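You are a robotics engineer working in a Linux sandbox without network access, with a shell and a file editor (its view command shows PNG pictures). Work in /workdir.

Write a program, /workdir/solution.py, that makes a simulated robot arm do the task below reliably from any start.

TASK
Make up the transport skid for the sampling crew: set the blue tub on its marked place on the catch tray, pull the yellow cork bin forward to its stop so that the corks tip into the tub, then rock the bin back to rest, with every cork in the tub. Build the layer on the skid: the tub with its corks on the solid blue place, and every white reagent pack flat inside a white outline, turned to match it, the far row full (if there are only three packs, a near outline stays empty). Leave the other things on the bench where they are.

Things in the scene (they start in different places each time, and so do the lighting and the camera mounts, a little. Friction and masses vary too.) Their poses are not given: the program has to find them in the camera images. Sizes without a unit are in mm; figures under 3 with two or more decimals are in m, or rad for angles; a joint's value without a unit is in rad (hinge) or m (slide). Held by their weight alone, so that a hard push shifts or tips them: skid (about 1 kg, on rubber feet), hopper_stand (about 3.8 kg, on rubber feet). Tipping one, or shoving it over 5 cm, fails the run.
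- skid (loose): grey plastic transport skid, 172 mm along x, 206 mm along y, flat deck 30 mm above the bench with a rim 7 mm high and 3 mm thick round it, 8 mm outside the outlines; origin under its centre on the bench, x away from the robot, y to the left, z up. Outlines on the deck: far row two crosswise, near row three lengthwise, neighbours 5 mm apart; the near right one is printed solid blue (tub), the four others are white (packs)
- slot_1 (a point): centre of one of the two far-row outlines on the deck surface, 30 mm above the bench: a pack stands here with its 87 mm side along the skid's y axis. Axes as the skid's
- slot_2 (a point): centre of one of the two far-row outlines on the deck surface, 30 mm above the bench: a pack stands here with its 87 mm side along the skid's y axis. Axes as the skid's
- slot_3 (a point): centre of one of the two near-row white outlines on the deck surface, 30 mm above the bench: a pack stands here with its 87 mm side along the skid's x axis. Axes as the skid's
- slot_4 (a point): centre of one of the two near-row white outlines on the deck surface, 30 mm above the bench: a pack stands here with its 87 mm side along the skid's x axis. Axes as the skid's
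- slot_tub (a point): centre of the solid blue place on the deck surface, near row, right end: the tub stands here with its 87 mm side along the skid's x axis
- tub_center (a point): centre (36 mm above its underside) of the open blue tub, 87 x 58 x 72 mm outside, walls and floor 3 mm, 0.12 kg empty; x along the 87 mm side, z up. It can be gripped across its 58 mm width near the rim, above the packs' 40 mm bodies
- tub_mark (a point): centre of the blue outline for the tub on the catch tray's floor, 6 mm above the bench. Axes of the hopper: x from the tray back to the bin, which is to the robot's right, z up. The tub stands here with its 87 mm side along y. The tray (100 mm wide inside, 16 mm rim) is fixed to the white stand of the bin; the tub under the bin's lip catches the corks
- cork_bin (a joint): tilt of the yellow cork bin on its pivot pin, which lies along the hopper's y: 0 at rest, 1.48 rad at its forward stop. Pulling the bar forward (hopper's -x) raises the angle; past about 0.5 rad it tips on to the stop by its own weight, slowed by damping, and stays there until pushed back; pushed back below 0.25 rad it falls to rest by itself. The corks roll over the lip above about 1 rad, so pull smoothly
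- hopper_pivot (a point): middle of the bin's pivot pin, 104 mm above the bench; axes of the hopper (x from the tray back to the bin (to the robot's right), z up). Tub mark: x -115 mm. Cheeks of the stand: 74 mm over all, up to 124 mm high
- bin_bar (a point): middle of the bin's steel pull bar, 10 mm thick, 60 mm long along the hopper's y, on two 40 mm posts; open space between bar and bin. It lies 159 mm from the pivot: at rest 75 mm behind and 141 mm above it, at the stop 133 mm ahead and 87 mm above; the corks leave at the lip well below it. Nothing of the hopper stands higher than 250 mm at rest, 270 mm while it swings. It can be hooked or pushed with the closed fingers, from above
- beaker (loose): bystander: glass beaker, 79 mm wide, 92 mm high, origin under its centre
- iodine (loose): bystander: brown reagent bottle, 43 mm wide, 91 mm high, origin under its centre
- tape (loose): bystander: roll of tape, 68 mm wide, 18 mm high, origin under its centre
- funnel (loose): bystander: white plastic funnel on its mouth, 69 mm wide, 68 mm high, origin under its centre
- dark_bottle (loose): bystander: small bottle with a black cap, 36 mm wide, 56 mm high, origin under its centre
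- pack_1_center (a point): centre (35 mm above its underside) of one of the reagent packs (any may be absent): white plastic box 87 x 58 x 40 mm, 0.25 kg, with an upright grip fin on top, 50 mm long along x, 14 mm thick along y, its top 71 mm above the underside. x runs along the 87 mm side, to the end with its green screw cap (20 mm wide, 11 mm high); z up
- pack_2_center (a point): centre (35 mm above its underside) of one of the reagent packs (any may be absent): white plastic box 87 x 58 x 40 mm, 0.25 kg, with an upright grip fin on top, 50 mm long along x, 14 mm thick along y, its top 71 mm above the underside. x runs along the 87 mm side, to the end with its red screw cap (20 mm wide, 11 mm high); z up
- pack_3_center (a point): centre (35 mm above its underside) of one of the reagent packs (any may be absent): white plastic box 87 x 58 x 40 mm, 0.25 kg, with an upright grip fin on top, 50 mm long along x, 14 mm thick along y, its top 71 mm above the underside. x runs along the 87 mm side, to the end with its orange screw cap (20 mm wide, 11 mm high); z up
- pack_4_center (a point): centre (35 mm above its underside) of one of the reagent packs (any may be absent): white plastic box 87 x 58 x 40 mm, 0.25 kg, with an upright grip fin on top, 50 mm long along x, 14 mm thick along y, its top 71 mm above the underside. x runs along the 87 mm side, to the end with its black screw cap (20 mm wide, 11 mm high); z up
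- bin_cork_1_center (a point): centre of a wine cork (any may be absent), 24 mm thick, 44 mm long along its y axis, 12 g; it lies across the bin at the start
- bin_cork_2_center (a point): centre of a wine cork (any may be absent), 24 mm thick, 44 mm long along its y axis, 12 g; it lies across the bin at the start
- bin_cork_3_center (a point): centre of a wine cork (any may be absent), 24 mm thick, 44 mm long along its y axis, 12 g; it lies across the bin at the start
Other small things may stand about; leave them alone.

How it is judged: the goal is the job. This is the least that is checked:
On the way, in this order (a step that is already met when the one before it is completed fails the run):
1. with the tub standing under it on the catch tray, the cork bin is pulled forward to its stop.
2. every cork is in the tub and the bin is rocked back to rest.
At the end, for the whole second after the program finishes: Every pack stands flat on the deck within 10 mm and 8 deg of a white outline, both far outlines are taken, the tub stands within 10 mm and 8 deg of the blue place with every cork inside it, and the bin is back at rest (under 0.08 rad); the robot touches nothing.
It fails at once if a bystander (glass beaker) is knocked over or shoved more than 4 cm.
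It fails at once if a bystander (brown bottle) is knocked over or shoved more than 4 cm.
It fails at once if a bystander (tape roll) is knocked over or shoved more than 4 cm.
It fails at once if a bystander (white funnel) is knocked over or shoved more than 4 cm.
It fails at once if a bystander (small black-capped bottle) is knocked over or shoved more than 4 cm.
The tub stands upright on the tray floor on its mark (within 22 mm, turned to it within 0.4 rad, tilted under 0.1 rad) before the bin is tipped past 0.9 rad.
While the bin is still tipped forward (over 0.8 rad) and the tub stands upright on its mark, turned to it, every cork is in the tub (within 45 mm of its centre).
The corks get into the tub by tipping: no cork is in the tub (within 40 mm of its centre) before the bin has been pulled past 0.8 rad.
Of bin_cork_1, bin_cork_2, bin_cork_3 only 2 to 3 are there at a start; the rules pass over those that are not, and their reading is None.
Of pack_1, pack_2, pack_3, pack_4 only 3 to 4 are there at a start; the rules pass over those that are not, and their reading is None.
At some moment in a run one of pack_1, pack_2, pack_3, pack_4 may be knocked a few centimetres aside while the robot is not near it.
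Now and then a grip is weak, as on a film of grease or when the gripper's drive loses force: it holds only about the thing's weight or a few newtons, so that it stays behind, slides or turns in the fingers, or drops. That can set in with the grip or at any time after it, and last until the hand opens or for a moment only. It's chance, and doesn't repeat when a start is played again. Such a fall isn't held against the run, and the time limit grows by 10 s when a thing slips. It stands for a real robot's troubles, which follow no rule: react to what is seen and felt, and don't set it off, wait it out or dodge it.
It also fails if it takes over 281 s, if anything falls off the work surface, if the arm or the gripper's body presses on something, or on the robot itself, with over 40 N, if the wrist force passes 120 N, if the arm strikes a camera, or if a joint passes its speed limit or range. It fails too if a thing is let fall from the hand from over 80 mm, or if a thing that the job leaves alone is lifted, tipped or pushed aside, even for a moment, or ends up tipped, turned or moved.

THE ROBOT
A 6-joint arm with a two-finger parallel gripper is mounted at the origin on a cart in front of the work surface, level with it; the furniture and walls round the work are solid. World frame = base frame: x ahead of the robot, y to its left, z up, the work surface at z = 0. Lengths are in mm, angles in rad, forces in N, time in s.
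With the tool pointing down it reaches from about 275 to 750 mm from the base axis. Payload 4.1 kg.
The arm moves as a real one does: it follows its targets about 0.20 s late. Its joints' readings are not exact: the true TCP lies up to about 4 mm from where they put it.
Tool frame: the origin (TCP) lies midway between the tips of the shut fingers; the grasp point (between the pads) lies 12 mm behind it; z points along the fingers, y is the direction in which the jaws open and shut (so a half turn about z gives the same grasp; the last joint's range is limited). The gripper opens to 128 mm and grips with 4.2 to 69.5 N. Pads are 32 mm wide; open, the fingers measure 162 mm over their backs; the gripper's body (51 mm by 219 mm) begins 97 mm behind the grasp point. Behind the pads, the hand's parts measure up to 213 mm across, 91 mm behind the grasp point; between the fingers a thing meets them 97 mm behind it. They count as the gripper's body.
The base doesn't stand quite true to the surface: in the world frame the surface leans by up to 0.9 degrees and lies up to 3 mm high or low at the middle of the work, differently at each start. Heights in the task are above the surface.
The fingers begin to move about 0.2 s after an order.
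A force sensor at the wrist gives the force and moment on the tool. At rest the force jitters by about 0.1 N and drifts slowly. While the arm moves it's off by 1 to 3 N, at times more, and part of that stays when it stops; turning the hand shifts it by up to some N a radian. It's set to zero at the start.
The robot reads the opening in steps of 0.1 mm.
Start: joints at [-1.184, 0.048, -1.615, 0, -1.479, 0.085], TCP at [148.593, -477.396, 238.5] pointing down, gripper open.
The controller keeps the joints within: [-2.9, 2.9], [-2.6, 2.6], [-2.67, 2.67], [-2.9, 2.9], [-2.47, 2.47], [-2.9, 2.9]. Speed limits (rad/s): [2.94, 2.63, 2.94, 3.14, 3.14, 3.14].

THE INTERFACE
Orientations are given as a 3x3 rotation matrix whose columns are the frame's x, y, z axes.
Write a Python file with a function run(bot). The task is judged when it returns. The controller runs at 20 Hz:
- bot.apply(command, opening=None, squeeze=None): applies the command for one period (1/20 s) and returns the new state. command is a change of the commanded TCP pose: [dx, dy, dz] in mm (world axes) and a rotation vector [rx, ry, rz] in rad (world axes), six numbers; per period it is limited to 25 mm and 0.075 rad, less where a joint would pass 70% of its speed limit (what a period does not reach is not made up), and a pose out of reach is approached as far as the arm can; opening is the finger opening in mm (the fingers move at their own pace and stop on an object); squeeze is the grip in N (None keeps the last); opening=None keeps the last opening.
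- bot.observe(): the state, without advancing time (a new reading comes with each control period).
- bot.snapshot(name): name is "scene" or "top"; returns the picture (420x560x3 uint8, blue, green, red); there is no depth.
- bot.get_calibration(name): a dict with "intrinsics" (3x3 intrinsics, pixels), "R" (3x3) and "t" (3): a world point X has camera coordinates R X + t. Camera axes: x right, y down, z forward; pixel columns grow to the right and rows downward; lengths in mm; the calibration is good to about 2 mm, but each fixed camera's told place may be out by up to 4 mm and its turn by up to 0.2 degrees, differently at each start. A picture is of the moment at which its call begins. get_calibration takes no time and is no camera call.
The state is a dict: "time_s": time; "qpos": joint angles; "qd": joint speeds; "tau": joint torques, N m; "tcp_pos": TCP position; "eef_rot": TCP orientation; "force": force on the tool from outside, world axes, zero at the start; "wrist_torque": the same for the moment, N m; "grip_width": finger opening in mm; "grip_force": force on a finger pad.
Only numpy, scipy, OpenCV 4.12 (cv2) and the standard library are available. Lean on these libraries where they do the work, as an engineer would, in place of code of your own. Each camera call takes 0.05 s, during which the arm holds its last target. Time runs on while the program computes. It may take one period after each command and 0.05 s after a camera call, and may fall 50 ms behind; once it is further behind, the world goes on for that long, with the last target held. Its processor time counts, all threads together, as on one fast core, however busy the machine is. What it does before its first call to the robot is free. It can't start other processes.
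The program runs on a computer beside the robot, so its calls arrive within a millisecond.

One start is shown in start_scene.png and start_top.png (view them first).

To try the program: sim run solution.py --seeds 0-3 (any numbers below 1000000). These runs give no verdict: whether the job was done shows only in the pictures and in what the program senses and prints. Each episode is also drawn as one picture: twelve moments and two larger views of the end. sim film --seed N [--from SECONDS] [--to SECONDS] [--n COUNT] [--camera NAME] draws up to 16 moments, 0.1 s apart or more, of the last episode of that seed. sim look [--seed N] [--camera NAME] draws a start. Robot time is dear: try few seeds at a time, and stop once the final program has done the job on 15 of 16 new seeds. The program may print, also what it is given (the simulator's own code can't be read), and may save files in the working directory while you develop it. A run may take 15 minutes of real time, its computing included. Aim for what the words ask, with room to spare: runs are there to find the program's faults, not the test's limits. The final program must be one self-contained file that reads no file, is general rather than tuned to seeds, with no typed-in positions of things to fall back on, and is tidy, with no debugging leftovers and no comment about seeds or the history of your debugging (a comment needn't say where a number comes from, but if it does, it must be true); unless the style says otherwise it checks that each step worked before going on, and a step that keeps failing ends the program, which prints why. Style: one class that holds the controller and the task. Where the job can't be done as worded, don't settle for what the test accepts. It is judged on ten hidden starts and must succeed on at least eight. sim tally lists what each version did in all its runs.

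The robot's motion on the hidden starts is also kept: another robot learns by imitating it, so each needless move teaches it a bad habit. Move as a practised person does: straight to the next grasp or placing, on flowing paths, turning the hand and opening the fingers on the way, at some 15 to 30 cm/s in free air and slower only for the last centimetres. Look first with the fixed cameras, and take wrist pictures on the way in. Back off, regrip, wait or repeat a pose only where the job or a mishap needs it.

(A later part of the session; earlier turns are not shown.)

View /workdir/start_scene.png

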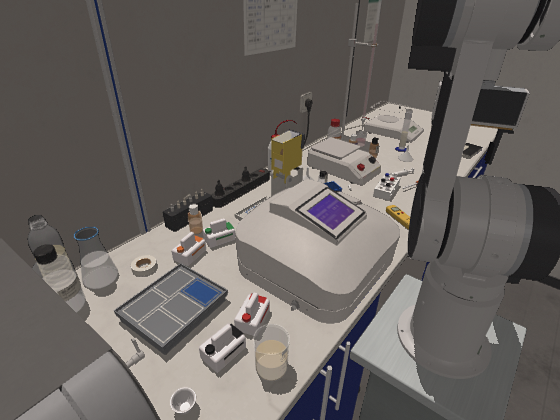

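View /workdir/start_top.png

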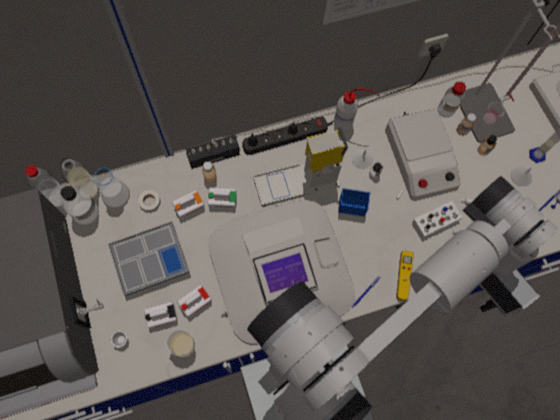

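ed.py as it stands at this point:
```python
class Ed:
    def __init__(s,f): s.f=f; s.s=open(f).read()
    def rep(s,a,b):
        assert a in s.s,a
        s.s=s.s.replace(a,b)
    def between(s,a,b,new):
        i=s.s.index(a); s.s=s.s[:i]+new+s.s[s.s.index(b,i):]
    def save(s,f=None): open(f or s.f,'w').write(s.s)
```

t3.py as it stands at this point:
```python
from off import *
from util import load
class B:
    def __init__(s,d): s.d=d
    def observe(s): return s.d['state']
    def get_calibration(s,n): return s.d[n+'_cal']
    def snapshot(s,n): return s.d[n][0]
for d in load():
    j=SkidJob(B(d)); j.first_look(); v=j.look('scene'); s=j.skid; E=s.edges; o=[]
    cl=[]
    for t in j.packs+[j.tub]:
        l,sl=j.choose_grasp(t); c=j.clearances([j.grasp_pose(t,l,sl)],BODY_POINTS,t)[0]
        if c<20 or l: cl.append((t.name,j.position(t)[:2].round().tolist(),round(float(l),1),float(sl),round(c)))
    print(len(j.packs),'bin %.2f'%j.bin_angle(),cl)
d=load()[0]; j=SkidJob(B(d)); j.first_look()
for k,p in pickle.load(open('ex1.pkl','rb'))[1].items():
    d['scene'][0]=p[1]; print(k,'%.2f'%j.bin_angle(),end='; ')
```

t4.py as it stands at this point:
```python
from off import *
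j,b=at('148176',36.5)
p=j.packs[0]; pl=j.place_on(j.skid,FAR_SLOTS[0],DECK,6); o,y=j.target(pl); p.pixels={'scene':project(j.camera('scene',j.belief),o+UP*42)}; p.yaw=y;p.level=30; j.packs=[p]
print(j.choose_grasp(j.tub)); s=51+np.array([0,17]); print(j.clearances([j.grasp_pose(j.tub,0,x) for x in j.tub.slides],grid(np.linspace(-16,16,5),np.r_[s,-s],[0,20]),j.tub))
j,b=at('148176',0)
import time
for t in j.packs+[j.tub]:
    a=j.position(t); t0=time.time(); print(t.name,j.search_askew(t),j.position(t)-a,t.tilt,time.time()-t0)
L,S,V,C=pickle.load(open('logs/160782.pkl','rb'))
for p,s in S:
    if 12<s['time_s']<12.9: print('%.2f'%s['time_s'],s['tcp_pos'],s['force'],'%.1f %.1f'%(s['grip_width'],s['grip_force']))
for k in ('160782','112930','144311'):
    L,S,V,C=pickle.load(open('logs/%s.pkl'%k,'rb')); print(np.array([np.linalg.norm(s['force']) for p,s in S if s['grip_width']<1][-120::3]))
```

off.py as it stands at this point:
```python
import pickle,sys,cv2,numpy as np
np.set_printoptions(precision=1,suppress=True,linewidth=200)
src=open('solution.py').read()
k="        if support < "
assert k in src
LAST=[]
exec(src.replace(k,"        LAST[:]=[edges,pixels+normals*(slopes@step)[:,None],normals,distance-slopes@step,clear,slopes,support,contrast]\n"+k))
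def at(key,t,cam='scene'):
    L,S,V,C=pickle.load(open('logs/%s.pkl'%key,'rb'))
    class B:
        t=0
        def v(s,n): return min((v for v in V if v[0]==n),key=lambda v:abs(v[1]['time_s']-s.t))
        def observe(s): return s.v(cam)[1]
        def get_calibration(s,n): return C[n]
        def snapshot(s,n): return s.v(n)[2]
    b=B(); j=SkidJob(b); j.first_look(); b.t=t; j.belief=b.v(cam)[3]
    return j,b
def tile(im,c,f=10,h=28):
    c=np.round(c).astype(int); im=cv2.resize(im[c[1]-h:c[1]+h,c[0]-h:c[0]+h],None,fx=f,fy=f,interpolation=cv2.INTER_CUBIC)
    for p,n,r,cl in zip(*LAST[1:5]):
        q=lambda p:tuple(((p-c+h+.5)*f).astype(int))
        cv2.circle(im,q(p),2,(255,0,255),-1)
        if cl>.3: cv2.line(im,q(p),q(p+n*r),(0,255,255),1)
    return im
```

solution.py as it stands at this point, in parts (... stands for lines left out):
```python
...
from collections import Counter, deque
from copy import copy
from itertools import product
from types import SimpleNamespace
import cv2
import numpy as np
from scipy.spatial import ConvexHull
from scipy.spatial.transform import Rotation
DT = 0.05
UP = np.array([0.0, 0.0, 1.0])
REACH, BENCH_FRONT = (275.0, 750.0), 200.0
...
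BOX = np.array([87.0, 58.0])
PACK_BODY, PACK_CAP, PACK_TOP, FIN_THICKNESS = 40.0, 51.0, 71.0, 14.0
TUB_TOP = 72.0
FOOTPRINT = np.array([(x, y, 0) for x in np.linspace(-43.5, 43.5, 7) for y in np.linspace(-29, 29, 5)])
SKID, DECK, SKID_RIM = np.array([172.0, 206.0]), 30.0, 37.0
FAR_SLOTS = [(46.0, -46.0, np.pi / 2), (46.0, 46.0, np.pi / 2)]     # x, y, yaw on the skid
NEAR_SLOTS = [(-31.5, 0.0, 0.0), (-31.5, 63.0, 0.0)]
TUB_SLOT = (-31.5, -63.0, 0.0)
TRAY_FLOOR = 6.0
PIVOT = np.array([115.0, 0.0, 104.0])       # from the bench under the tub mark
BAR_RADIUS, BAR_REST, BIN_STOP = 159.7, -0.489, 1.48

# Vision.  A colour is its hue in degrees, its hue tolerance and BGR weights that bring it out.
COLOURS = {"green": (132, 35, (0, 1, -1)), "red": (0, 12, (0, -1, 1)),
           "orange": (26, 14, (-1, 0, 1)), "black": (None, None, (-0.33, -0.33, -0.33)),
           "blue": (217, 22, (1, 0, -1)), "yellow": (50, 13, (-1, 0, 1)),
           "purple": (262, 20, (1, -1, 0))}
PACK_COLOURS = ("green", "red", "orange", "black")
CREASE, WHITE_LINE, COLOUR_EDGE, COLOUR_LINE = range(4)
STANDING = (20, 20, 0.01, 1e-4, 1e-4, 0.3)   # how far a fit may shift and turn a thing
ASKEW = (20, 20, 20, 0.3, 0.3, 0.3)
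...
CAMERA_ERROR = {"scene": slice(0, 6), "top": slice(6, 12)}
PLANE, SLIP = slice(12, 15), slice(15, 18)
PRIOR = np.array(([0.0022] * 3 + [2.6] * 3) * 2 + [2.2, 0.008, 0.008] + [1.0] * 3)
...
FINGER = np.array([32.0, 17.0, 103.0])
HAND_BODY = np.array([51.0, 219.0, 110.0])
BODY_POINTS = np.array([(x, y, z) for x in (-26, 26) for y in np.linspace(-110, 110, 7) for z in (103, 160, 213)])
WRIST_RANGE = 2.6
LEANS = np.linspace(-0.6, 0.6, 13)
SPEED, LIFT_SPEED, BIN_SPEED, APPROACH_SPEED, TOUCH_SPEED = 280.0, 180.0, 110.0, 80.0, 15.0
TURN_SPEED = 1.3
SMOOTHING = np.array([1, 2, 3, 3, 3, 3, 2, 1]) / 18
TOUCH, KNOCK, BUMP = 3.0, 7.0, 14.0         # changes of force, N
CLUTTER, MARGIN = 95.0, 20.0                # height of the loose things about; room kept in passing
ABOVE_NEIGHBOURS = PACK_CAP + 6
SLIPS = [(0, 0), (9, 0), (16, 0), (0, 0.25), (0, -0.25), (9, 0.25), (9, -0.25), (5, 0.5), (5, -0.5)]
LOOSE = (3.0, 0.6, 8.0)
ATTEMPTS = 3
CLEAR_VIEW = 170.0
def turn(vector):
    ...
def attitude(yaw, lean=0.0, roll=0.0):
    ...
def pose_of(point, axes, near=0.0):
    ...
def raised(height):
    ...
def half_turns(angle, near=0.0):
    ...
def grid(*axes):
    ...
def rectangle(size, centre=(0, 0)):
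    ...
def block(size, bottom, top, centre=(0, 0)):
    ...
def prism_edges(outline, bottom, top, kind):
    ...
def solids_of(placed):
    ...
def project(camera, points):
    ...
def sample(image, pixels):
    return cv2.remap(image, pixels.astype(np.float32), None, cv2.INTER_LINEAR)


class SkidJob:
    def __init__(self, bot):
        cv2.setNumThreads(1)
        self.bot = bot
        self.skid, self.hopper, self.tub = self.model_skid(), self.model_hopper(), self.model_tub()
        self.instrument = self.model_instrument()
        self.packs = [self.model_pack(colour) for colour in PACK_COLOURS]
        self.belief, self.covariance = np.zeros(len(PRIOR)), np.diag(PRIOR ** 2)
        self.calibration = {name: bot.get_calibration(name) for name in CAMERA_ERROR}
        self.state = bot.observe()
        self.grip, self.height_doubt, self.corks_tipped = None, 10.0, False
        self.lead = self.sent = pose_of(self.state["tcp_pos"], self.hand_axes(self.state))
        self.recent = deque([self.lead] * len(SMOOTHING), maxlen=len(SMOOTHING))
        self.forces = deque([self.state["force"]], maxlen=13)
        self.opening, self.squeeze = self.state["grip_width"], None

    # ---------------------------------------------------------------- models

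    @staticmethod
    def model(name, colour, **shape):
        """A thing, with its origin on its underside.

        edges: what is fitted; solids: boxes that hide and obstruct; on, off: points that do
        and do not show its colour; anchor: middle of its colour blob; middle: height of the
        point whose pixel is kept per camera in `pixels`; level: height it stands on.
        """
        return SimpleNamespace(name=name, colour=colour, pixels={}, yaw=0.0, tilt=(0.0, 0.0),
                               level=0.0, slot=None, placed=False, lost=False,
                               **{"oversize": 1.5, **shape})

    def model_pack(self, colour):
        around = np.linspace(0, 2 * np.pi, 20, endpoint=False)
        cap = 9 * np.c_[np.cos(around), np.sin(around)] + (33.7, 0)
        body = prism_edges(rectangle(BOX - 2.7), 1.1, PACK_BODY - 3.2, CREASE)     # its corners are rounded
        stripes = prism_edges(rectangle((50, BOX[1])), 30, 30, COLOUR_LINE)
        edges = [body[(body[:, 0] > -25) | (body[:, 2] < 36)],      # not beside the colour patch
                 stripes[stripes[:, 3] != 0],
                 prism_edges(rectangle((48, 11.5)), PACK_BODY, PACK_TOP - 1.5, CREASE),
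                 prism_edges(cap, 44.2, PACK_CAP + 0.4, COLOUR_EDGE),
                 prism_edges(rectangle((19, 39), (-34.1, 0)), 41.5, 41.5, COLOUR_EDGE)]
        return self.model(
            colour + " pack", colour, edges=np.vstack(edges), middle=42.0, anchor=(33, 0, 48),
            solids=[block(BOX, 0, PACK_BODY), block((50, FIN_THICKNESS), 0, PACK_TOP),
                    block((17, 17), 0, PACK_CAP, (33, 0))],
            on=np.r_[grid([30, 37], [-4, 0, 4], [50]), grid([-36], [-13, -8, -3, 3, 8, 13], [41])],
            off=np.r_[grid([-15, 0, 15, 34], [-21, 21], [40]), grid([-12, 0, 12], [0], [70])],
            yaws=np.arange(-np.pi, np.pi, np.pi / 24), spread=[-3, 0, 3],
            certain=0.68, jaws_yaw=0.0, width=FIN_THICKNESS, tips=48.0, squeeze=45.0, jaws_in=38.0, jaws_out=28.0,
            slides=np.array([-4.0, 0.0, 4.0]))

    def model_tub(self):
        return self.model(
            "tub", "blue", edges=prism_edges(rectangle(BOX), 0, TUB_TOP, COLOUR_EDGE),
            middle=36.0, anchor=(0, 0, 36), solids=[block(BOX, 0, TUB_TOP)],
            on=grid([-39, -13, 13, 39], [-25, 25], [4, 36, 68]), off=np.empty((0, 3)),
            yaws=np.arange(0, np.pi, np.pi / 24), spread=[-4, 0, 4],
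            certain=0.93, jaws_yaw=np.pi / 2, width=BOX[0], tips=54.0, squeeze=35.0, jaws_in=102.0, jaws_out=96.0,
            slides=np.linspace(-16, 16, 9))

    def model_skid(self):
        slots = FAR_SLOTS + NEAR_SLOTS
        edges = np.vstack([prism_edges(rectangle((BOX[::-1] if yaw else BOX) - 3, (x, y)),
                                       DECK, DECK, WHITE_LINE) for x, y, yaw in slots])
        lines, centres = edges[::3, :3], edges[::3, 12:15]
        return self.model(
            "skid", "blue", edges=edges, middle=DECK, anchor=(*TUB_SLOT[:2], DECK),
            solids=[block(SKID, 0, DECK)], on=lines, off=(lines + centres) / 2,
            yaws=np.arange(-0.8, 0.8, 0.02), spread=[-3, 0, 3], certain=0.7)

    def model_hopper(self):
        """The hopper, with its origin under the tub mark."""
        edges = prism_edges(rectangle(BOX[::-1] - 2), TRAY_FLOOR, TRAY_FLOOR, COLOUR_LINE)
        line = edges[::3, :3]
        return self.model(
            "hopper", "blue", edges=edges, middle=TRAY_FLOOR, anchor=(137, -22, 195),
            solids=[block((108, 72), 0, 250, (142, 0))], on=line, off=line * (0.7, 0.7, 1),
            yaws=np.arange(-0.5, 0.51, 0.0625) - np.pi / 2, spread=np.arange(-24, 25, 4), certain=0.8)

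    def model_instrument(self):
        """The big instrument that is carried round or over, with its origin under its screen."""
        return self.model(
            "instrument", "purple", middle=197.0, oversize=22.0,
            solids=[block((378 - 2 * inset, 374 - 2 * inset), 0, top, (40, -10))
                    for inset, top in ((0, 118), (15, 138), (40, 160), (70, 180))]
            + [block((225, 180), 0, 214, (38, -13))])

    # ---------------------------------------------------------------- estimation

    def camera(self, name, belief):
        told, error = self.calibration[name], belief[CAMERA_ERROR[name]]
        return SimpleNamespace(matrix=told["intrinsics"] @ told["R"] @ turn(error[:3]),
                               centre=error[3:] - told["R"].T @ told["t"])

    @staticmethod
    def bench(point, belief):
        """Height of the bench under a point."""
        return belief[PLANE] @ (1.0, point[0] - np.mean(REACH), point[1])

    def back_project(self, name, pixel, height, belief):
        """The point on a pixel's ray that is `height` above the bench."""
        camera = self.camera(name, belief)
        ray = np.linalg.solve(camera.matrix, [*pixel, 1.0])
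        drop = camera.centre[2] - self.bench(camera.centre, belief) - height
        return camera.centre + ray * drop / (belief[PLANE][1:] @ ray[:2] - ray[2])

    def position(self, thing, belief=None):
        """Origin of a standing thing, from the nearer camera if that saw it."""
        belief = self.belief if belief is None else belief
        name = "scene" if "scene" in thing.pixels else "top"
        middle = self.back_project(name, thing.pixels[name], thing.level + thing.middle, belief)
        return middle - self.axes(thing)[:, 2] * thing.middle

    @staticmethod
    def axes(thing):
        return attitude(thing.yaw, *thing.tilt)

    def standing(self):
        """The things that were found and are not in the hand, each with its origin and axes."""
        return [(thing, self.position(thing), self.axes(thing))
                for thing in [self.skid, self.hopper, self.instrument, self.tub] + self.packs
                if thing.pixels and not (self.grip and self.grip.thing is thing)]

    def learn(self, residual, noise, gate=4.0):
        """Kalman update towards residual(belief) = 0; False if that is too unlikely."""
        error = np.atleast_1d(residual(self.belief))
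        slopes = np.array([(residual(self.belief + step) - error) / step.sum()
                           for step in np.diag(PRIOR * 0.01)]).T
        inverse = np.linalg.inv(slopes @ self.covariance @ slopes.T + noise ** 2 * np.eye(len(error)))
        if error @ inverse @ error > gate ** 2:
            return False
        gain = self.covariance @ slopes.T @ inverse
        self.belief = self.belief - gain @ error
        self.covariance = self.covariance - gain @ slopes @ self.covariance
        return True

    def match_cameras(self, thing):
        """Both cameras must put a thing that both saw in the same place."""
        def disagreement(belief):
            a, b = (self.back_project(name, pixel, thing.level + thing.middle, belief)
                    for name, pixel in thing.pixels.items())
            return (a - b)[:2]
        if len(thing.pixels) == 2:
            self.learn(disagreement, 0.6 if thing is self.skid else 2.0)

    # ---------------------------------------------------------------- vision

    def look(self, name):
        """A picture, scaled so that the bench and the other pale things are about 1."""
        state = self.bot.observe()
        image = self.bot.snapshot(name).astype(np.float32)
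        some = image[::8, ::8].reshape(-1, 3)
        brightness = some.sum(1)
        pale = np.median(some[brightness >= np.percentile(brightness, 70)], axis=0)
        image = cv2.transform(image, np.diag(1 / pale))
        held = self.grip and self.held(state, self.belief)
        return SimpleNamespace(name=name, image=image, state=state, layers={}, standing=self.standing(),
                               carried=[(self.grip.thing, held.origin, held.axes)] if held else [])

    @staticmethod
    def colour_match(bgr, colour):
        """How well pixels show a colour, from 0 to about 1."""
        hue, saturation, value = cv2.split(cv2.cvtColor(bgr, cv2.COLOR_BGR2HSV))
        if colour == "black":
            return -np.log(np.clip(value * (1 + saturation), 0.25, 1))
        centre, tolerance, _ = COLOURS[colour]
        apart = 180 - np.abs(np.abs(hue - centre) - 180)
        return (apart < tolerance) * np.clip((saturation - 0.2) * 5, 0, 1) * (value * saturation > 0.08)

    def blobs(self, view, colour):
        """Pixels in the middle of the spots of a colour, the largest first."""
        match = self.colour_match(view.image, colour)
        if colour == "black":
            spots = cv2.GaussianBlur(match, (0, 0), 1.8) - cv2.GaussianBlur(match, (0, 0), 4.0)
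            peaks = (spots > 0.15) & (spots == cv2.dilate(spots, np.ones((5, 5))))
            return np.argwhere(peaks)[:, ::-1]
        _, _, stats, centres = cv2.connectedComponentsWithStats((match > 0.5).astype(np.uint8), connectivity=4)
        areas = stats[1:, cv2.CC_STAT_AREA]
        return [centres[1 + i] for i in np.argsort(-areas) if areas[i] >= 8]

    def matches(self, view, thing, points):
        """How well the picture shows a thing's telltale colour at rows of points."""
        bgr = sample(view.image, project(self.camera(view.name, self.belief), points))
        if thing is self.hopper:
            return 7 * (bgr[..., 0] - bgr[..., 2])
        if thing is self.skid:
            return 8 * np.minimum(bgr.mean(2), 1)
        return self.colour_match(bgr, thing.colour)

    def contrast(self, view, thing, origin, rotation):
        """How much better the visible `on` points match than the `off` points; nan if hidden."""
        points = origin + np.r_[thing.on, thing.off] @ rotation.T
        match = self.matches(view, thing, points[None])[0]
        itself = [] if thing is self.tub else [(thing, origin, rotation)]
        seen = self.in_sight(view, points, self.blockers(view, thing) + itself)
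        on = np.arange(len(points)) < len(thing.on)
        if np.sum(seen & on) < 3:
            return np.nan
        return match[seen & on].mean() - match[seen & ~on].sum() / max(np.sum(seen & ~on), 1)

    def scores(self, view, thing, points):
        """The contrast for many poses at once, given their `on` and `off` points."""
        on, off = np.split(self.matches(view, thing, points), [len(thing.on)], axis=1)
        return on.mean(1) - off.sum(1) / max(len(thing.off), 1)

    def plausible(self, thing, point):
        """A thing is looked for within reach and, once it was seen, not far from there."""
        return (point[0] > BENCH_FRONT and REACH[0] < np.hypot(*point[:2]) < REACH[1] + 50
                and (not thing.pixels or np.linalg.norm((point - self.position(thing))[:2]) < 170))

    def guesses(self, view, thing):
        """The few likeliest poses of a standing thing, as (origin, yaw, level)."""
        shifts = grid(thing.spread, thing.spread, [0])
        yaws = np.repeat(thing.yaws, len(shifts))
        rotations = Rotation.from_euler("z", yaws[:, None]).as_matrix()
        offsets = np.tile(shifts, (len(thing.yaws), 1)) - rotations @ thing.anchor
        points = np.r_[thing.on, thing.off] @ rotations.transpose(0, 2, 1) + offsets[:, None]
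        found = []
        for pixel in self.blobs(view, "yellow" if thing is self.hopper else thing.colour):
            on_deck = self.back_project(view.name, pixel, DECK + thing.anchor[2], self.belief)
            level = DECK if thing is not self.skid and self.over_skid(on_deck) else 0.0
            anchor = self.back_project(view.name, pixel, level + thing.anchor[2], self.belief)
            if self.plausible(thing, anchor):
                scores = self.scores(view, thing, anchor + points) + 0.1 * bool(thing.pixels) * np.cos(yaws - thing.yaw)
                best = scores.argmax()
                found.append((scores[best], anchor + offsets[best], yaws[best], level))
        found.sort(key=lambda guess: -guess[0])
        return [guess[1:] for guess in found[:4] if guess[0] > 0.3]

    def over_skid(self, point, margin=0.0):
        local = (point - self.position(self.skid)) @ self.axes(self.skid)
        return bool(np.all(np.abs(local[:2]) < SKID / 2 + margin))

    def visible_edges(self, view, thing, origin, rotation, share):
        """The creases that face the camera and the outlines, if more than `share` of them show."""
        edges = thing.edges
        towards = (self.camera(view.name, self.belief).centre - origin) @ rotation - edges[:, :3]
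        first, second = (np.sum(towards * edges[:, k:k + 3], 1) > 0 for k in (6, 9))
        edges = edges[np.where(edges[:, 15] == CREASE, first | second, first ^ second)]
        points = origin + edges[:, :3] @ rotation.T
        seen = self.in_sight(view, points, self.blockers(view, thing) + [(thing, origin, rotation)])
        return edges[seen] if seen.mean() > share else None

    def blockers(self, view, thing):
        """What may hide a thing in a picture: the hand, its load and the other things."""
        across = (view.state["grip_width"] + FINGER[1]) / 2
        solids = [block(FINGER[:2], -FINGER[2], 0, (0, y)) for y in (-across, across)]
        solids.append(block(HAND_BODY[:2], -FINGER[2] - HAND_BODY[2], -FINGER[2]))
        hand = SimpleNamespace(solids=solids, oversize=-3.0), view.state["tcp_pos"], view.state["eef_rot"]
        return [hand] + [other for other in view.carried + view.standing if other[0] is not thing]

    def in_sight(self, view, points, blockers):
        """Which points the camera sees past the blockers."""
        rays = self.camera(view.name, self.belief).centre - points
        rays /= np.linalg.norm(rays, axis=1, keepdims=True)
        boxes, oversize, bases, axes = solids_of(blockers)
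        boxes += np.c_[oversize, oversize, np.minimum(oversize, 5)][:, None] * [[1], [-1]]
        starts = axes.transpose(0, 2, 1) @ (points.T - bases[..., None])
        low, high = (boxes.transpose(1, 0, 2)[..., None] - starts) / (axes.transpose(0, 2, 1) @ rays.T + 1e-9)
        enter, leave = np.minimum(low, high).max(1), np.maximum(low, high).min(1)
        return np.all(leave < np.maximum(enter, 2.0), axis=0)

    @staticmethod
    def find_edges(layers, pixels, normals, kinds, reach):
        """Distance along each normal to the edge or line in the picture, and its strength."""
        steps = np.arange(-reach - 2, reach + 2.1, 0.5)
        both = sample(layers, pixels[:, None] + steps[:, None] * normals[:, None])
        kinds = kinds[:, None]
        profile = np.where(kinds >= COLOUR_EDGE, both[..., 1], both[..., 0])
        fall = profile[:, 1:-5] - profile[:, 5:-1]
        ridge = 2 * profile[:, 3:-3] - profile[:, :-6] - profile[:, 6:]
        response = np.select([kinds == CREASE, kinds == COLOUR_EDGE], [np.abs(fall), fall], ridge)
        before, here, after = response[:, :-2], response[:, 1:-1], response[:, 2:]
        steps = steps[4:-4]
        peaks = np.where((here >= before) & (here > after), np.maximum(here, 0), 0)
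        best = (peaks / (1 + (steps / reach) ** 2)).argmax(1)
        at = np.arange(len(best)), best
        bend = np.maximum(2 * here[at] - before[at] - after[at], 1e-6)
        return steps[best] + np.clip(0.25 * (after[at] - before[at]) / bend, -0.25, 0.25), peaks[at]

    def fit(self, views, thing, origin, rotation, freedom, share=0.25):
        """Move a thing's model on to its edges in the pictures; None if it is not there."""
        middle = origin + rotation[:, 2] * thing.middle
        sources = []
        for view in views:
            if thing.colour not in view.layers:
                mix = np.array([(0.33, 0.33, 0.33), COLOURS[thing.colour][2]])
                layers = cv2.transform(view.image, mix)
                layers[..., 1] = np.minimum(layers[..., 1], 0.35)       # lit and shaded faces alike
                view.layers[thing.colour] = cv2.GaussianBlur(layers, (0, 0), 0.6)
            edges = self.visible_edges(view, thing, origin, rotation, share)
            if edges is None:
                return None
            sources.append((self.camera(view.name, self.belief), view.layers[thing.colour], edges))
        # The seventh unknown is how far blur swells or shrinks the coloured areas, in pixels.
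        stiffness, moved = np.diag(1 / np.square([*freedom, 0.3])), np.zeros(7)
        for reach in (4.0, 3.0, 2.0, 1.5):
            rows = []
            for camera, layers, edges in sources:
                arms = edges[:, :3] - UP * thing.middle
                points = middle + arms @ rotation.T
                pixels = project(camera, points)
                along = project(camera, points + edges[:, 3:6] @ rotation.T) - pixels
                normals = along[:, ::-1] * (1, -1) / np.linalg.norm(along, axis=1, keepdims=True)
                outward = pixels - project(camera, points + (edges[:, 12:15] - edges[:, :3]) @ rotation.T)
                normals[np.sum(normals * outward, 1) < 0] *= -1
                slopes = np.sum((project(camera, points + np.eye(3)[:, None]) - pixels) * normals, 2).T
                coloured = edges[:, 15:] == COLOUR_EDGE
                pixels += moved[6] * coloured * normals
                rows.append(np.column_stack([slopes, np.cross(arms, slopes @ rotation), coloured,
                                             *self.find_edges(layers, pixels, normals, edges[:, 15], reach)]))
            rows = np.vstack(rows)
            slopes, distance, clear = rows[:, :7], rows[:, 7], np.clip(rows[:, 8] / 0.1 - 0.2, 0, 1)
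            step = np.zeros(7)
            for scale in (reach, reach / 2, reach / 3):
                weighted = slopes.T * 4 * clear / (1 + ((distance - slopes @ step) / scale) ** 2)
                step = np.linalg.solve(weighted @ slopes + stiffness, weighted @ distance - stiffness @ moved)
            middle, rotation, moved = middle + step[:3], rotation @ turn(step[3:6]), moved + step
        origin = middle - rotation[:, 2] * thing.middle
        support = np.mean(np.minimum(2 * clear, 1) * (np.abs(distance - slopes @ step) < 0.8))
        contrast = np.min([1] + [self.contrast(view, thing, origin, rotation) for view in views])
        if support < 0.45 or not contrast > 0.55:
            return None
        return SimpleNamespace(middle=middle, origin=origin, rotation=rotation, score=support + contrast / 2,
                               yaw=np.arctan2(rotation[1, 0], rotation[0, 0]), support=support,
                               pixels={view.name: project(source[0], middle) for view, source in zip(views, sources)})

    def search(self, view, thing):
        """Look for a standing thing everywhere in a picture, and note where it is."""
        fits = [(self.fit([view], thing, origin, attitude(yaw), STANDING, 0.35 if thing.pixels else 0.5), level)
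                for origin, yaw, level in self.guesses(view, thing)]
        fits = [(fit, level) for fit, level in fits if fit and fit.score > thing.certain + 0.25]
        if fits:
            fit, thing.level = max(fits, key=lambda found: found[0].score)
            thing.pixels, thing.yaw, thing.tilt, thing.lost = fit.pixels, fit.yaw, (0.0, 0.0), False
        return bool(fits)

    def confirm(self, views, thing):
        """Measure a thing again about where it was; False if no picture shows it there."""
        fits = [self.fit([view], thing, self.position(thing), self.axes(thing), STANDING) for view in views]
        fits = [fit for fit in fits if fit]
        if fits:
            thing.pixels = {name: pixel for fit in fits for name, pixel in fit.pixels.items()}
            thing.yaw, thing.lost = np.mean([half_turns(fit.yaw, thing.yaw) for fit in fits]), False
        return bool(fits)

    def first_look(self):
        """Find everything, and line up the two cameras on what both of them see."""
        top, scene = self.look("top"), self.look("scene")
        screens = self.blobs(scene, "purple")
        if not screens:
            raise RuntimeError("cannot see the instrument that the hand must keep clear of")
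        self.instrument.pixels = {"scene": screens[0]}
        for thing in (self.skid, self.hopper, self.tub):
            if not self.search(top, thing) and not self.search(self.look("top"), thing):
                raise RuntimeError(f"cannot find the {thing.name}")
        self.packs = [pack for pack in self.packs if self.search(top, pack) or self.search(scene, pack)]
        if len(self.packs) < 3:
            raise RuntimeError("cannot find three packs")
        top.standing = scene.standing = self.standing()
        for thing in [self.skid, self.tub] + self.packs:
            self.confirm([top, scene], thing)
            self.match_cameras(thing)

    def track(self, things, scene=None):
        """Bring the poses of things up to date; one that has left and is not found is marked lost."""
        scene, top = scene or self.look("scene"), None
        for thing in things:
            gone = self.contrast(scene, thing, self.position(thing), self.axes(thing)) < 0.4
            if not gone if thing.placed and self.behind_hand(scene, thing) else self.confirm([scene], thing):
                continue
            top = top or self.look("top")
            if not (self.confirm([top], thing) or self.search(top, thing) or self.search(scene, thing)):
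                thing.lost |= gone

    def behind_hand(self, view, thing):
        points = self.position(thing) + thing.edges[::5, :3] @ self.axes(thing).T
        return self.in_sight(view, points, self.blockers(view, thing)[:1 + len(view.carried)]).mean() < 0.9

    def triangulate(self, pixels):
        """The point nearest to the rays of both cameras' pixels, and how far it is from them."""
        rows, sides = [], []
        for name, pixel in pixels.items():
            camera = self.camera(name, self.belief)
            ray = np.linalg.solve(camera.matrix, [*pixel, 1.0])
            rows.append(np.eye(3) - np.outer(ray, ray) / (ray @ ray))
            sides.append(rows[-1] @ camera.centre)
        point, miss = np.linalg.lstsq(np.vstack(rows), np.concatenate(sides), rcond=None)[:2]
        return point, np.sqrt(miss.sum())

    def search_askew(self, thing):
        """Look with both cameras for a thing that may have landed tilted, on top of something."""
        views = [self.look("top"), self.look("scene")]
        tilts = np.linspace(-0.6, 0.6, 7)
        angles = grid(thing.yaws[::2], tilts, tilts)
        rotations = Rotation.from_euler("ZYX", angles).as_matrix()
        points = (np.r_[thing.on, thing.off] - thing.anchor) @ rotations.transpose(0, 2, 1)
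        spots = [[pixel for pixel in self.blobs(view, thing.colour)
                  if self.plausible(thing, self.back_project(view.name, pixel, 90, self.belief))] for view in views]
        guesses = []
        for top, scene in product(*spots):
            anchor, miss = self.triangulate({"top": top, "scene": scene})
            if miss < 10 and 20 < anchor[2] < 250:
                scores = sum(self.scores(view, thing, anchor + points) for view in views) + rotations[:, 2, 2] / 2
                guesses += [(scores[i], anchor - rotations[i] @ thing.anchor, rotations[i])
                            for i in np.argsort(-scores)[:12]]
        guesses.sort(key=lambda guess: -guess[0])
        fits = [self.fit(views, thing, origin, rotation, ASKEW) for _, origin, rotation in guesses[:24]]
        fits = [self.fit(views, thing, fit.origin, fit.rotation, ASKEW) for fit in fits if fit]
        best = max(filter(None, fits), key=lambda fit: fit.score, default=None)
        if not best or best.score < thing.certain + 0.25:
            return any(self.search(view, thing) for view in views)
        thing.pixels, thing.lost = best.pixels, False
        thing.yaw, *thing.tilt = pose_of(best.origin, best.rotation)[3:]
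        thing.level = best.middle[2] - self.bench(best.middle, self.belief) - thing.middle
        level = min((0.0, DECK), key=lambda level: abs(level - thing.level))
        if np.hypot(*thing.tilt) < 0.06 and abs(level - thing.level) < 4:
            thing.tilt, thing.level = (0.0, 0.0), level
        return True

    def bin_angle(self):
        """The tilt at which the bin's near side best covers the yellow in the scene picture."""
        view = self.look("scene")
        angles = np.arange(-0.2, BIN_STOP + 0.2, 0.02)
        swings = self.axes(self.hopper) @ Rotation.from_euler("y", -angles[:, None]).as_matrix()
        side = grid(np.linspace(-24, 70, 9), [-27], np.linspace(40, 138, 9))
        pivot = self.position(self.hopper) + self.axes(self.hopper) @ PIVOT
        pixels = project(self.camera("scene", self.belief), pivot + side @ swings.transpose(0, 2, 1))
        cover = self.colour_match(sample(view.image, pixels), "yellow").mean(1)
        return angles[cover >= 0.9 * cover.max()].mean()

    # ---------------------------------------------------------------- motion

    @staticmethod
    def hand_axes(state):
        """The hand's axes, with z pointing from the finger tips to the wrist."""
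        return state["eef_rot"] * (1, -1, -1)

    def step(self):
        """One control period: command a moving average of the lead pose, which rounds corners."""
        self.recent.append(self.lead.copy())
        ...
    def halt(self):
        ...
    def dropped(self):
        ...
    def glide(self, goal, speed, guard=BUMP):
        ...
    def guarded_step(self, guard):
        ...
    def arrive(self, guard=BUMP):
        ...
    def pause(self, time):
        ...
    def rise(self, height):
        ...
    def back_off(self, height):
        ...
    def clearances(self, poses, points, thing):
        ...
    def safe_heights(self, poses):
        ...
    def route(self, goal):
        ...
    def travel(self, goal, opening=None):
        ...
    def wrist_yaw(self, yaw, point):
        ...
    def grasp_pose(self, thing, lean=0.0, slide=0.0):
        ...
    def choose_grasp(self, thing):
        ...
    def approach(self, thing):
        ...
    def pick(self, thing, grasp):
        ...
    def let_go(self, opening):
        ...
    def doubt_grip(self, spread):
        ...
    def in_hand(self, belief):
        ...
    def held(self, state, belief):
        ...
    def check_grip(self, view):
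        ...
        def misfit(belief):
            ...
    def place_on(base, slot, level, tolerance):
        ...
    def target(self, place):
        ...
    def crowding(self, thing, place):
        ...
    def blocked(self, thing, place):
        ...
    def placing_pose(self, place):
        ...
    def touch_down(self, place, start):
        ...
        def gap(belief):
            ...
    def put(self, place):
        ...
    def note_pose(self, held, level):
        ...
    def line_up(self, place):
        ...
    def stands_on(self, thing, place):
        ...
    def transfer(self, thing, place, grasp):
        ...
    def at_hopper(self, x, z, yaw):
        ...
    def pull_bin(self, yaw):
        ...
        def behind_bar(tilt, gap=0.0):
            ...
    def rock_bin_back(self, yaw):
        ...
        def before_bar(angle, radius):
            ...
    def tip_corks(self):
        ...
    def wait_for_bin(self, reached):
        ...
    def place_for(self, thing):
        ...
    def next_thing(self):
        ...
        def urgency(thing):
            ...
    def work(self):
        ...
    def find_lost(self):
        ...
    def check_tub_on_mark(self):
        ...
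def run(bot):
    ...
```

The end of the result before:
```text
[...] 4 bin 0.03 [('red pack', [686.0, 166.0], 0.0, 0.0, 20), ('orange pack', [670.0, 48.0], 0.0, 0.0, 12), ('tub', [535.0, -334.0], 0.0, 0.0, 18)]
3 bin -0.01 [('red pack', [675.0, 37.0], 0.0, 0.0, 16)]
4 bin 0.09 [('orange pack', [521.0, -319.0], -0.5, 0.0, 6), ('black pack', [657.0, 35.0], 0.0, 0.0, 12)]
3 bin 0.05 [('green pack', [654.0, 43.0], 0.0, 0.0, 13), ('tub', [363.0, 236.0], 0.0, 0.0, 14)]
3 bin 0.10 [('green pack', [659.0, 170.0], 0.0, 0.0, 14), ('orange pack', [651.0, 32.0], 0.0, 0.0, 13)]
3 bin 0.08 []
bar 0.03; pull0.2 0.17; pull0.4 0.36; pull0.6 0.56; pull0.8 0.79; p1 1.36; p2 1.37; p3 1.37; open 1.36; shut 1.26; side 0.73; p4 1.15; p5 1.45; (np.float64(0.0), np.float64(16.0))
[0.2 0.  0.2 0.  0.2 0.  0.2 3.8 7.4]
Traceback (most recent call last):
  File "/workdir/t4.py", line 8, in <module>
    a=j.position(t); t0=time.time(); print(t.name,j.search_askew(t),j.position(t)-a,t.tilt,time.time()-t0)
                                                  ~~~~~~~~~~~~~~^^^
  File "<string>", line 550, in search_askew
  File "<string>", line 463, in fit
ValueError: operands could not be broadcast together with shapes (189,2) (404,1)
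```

```bash
cd /workdir; python3 - <<'E'
from ed import Ed
e=Ed('solution.py')
e.between("    def bin_angle(","    # ---------------------------------------------------------------- motion",'''    def bin_angle(self):
        """The tilt at which the bin's outline, less its pale lid, best covers the yellow."""
        pivot = self.position(self.hopper) + self.axes(self.hopper) @ PIVOT
        angles = np.arange(-0.1, BIN_STOP + 0.15, 0.025)
        swings = self.axes(self.hopper) @ Rotation.from_euler("y", -angles[:, None]).as_matrix()
        outlines = project(self.camera("scene", self.belief), pivot + BIN_CORNERS @ swings.transpose(0, 2, 1))
        x, y, width, height = cv2.boundingRect(outlines.reshape(-1, 2).astype(np.float32))
        yellow = self.colour_match(self.look("scene").image[y:y + height, x:x + width], "yellow") - 0.3

        def cover(corners):
            corners = np.round((corners - (x, y)) * 16).astype(np.int32)
            mask = cv2.fillConvexPoly(np.zeros_like(yellow, np.uint8), cv2.convexHull(corners), 1, shift=4)
            return np.sum(yellow * cv2.fillConvexPoly(mask, cv2.convexHull(corners[1::2]), 0, shift=4))
        return angles[np.argmax([cover(corners) for corners in outlines])]

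''')
e.rep("BAR_RADIUS, BAR_REST","BIN_CORNERS = np.array(list(product((-23.0, 68.0), (-26.0, 26.0), (30.0, 139.0))))      # from the pivot\nBAR_RADIUS, BAR_REST")
e.rep("slides=np.linspace(-16, 16, 9)","slides=np.linspace(-20, 20, 11)")
e.save()
e=Ed('off.py'); e.rep('"        LAST[:]=','"        if len(views)==1: LAST[:]='); e.save()
E
python3 t3.py | cut -c1-12 | tr '\n' ' '; python3 t3.py | tail -1; echo; python3 t4.py
```

```text

(np.float64(0.0), np.float64(16.0))
[ 0.   0.2  0.   0.2  0.   0.2  0.   0.2  3.8  7.4 11. ]
green pack True [-5.1  5.1  6.1] [np.float64(-0.03616391960095444), np.float64(0.02613365608295648)] 0.46602749824523926
red pack True [-0.1 -0.3 -0. ] (0.0, 0.0) 0.45165371894836426
orange pack True [0. 0. 0.] (0.0, 0.0) 0.0569913387298584
black pack True [-4.7 -3.5  0. ] (0.0, 0.0) 0.52951979637146
tub True [-7.   0.1  0. ] (0.0, 0.0) 0.2741096019744873
12.05 [668.3 161.3  46.5] [4.4 0.2 3.2] 17.1 3.0
12.10 [668.4 161.4  46.3] [-1.6 -0.3 -4.9] 13.9 44.9
12.15 [668.2 161.5  46.1] [0.5 2.  1.9] 13.9 44.9
12.20 [668.2 161.5  46.1] [1.3 1.4 1.4] 13.9 44.9
12.25 [668.2 161.5  46.1] [1.7 1.8 1.7] 13.9 44.9
12.30 [668.2 161.4  46.1] [1.9 0.4 0.2] 14.0 12.8
12.35 [668.2 161.4  46.1] [2.8 0.9 0.1] 14.0 9.2
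12.40 [667.7 161.3  46.1] [ 2.   0.3 -1. ] 14.0 8.9
12.45 [667.  161.1  46.6] [ 1.5  0.3 -1.4] 14.0 8.8
12.50 [666.5 160.9  48. ] [ 1.3  0.  -1.4] 14.0 8.8
12.55 [666.3 160.8  50.7] [ 1.8  0.1 -1.9] 14.0 8.8
12.60 [666.3 160.8  54.9] [ 1.1  0.7 -1.7] 14.0 8.8
12.65 [666.3 160.8  60.6] [ 0.7  0.3 -1.4] 14.0 8.8
12.70 [666.4 160.9  67.5] [-0.9  0.3 -1.4] 13.9 8.8
12.75 [666.7 161.   75.4] [-1.4  0.1 -0.3] 10.5 0.0
12.80 [667.5 161.2  84. ] [ 0.2 -0.  -0.8] 3.7 0.0
12.85 [668.1 161.4  93. ] [-0.1  0.2 -0.2] 1.3 0.0
[0.8 2.4 2.  1.4 1.1 1.4 1.3 0.4 1.  0.8 0.7 0.9 0.5 0.9 1.2 1.3 1.1 1.4 1.3 1.4 0.8 6.1 3.8 4.  3.  2.3 3.  4.2 4.4 5.8 4.8 8.5 8.7 8.8 8.3 6.5 1.7 1.  1.2 1. ]
[3.5 2.  2.  2.2 1.3 1.2 1.1 0.7 0.7 0.7 1.  0.7 0.3 1.1 1.8 1.7 0.9 0.9 0.6 1.7 1.1 4.2 2.6 2.  2.  1.6 1.7 2.  1.7 1.3 5.9 7.2 7.1 7.5 7.2 5.8 1.9 1.7 1.6 0.5]
[2.7 2.3 1.1 0.9 0.7 0.3 0.7 0.4 0.4 0.5 0.6 0.7 0.4 0.3 1.1 1.  1.1 0.9 0.4 1.  0.5 2.1 2.  2.  2.5 2.  2.  2.7 2.9 2.6 1.9 4.5 7.1 6.8 7.3 6.  1.5 1.7 1.8 1. ]
Traceback (most recent call last):
  File "/workdir/t3.py", line 14, in <module>
    print(len(j.packs),'bin %.2f'%j.bin_angle(),cl)
                                  ~~~~~~~~~~~^^
  File "<string>", line 577, in bin_angle
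  File "<string>", line 576, in cover
cv2.error: OpenCV(4.12.0) /io/opencv/modules/imgproc/src/convhull.cpp:143: error: (-215:Assertion failed) total >= 0 && (depth == CV_32F || depth == CV_32S) in function 'convexHull'

Traceback (most recent call last):
  File "/workdir/t3.py", line 14, in <module>
    print(len(j.packs),'bin %.2f'%j.bin_angle(),cl)
                                  ~~~~~~~~~~~^^
  File "<string>", line 577, in bin_angle
  File "<string>", line 576, in cover
cv2.error: OpenCV(4.12.0) /io/opencv/modules/imgproc/src/convhull.cpp:143: error: (-215:Assertion failed) total >= 0 && (depth == CV_32F || depth == CV_32S) in function 'convexHull'
```

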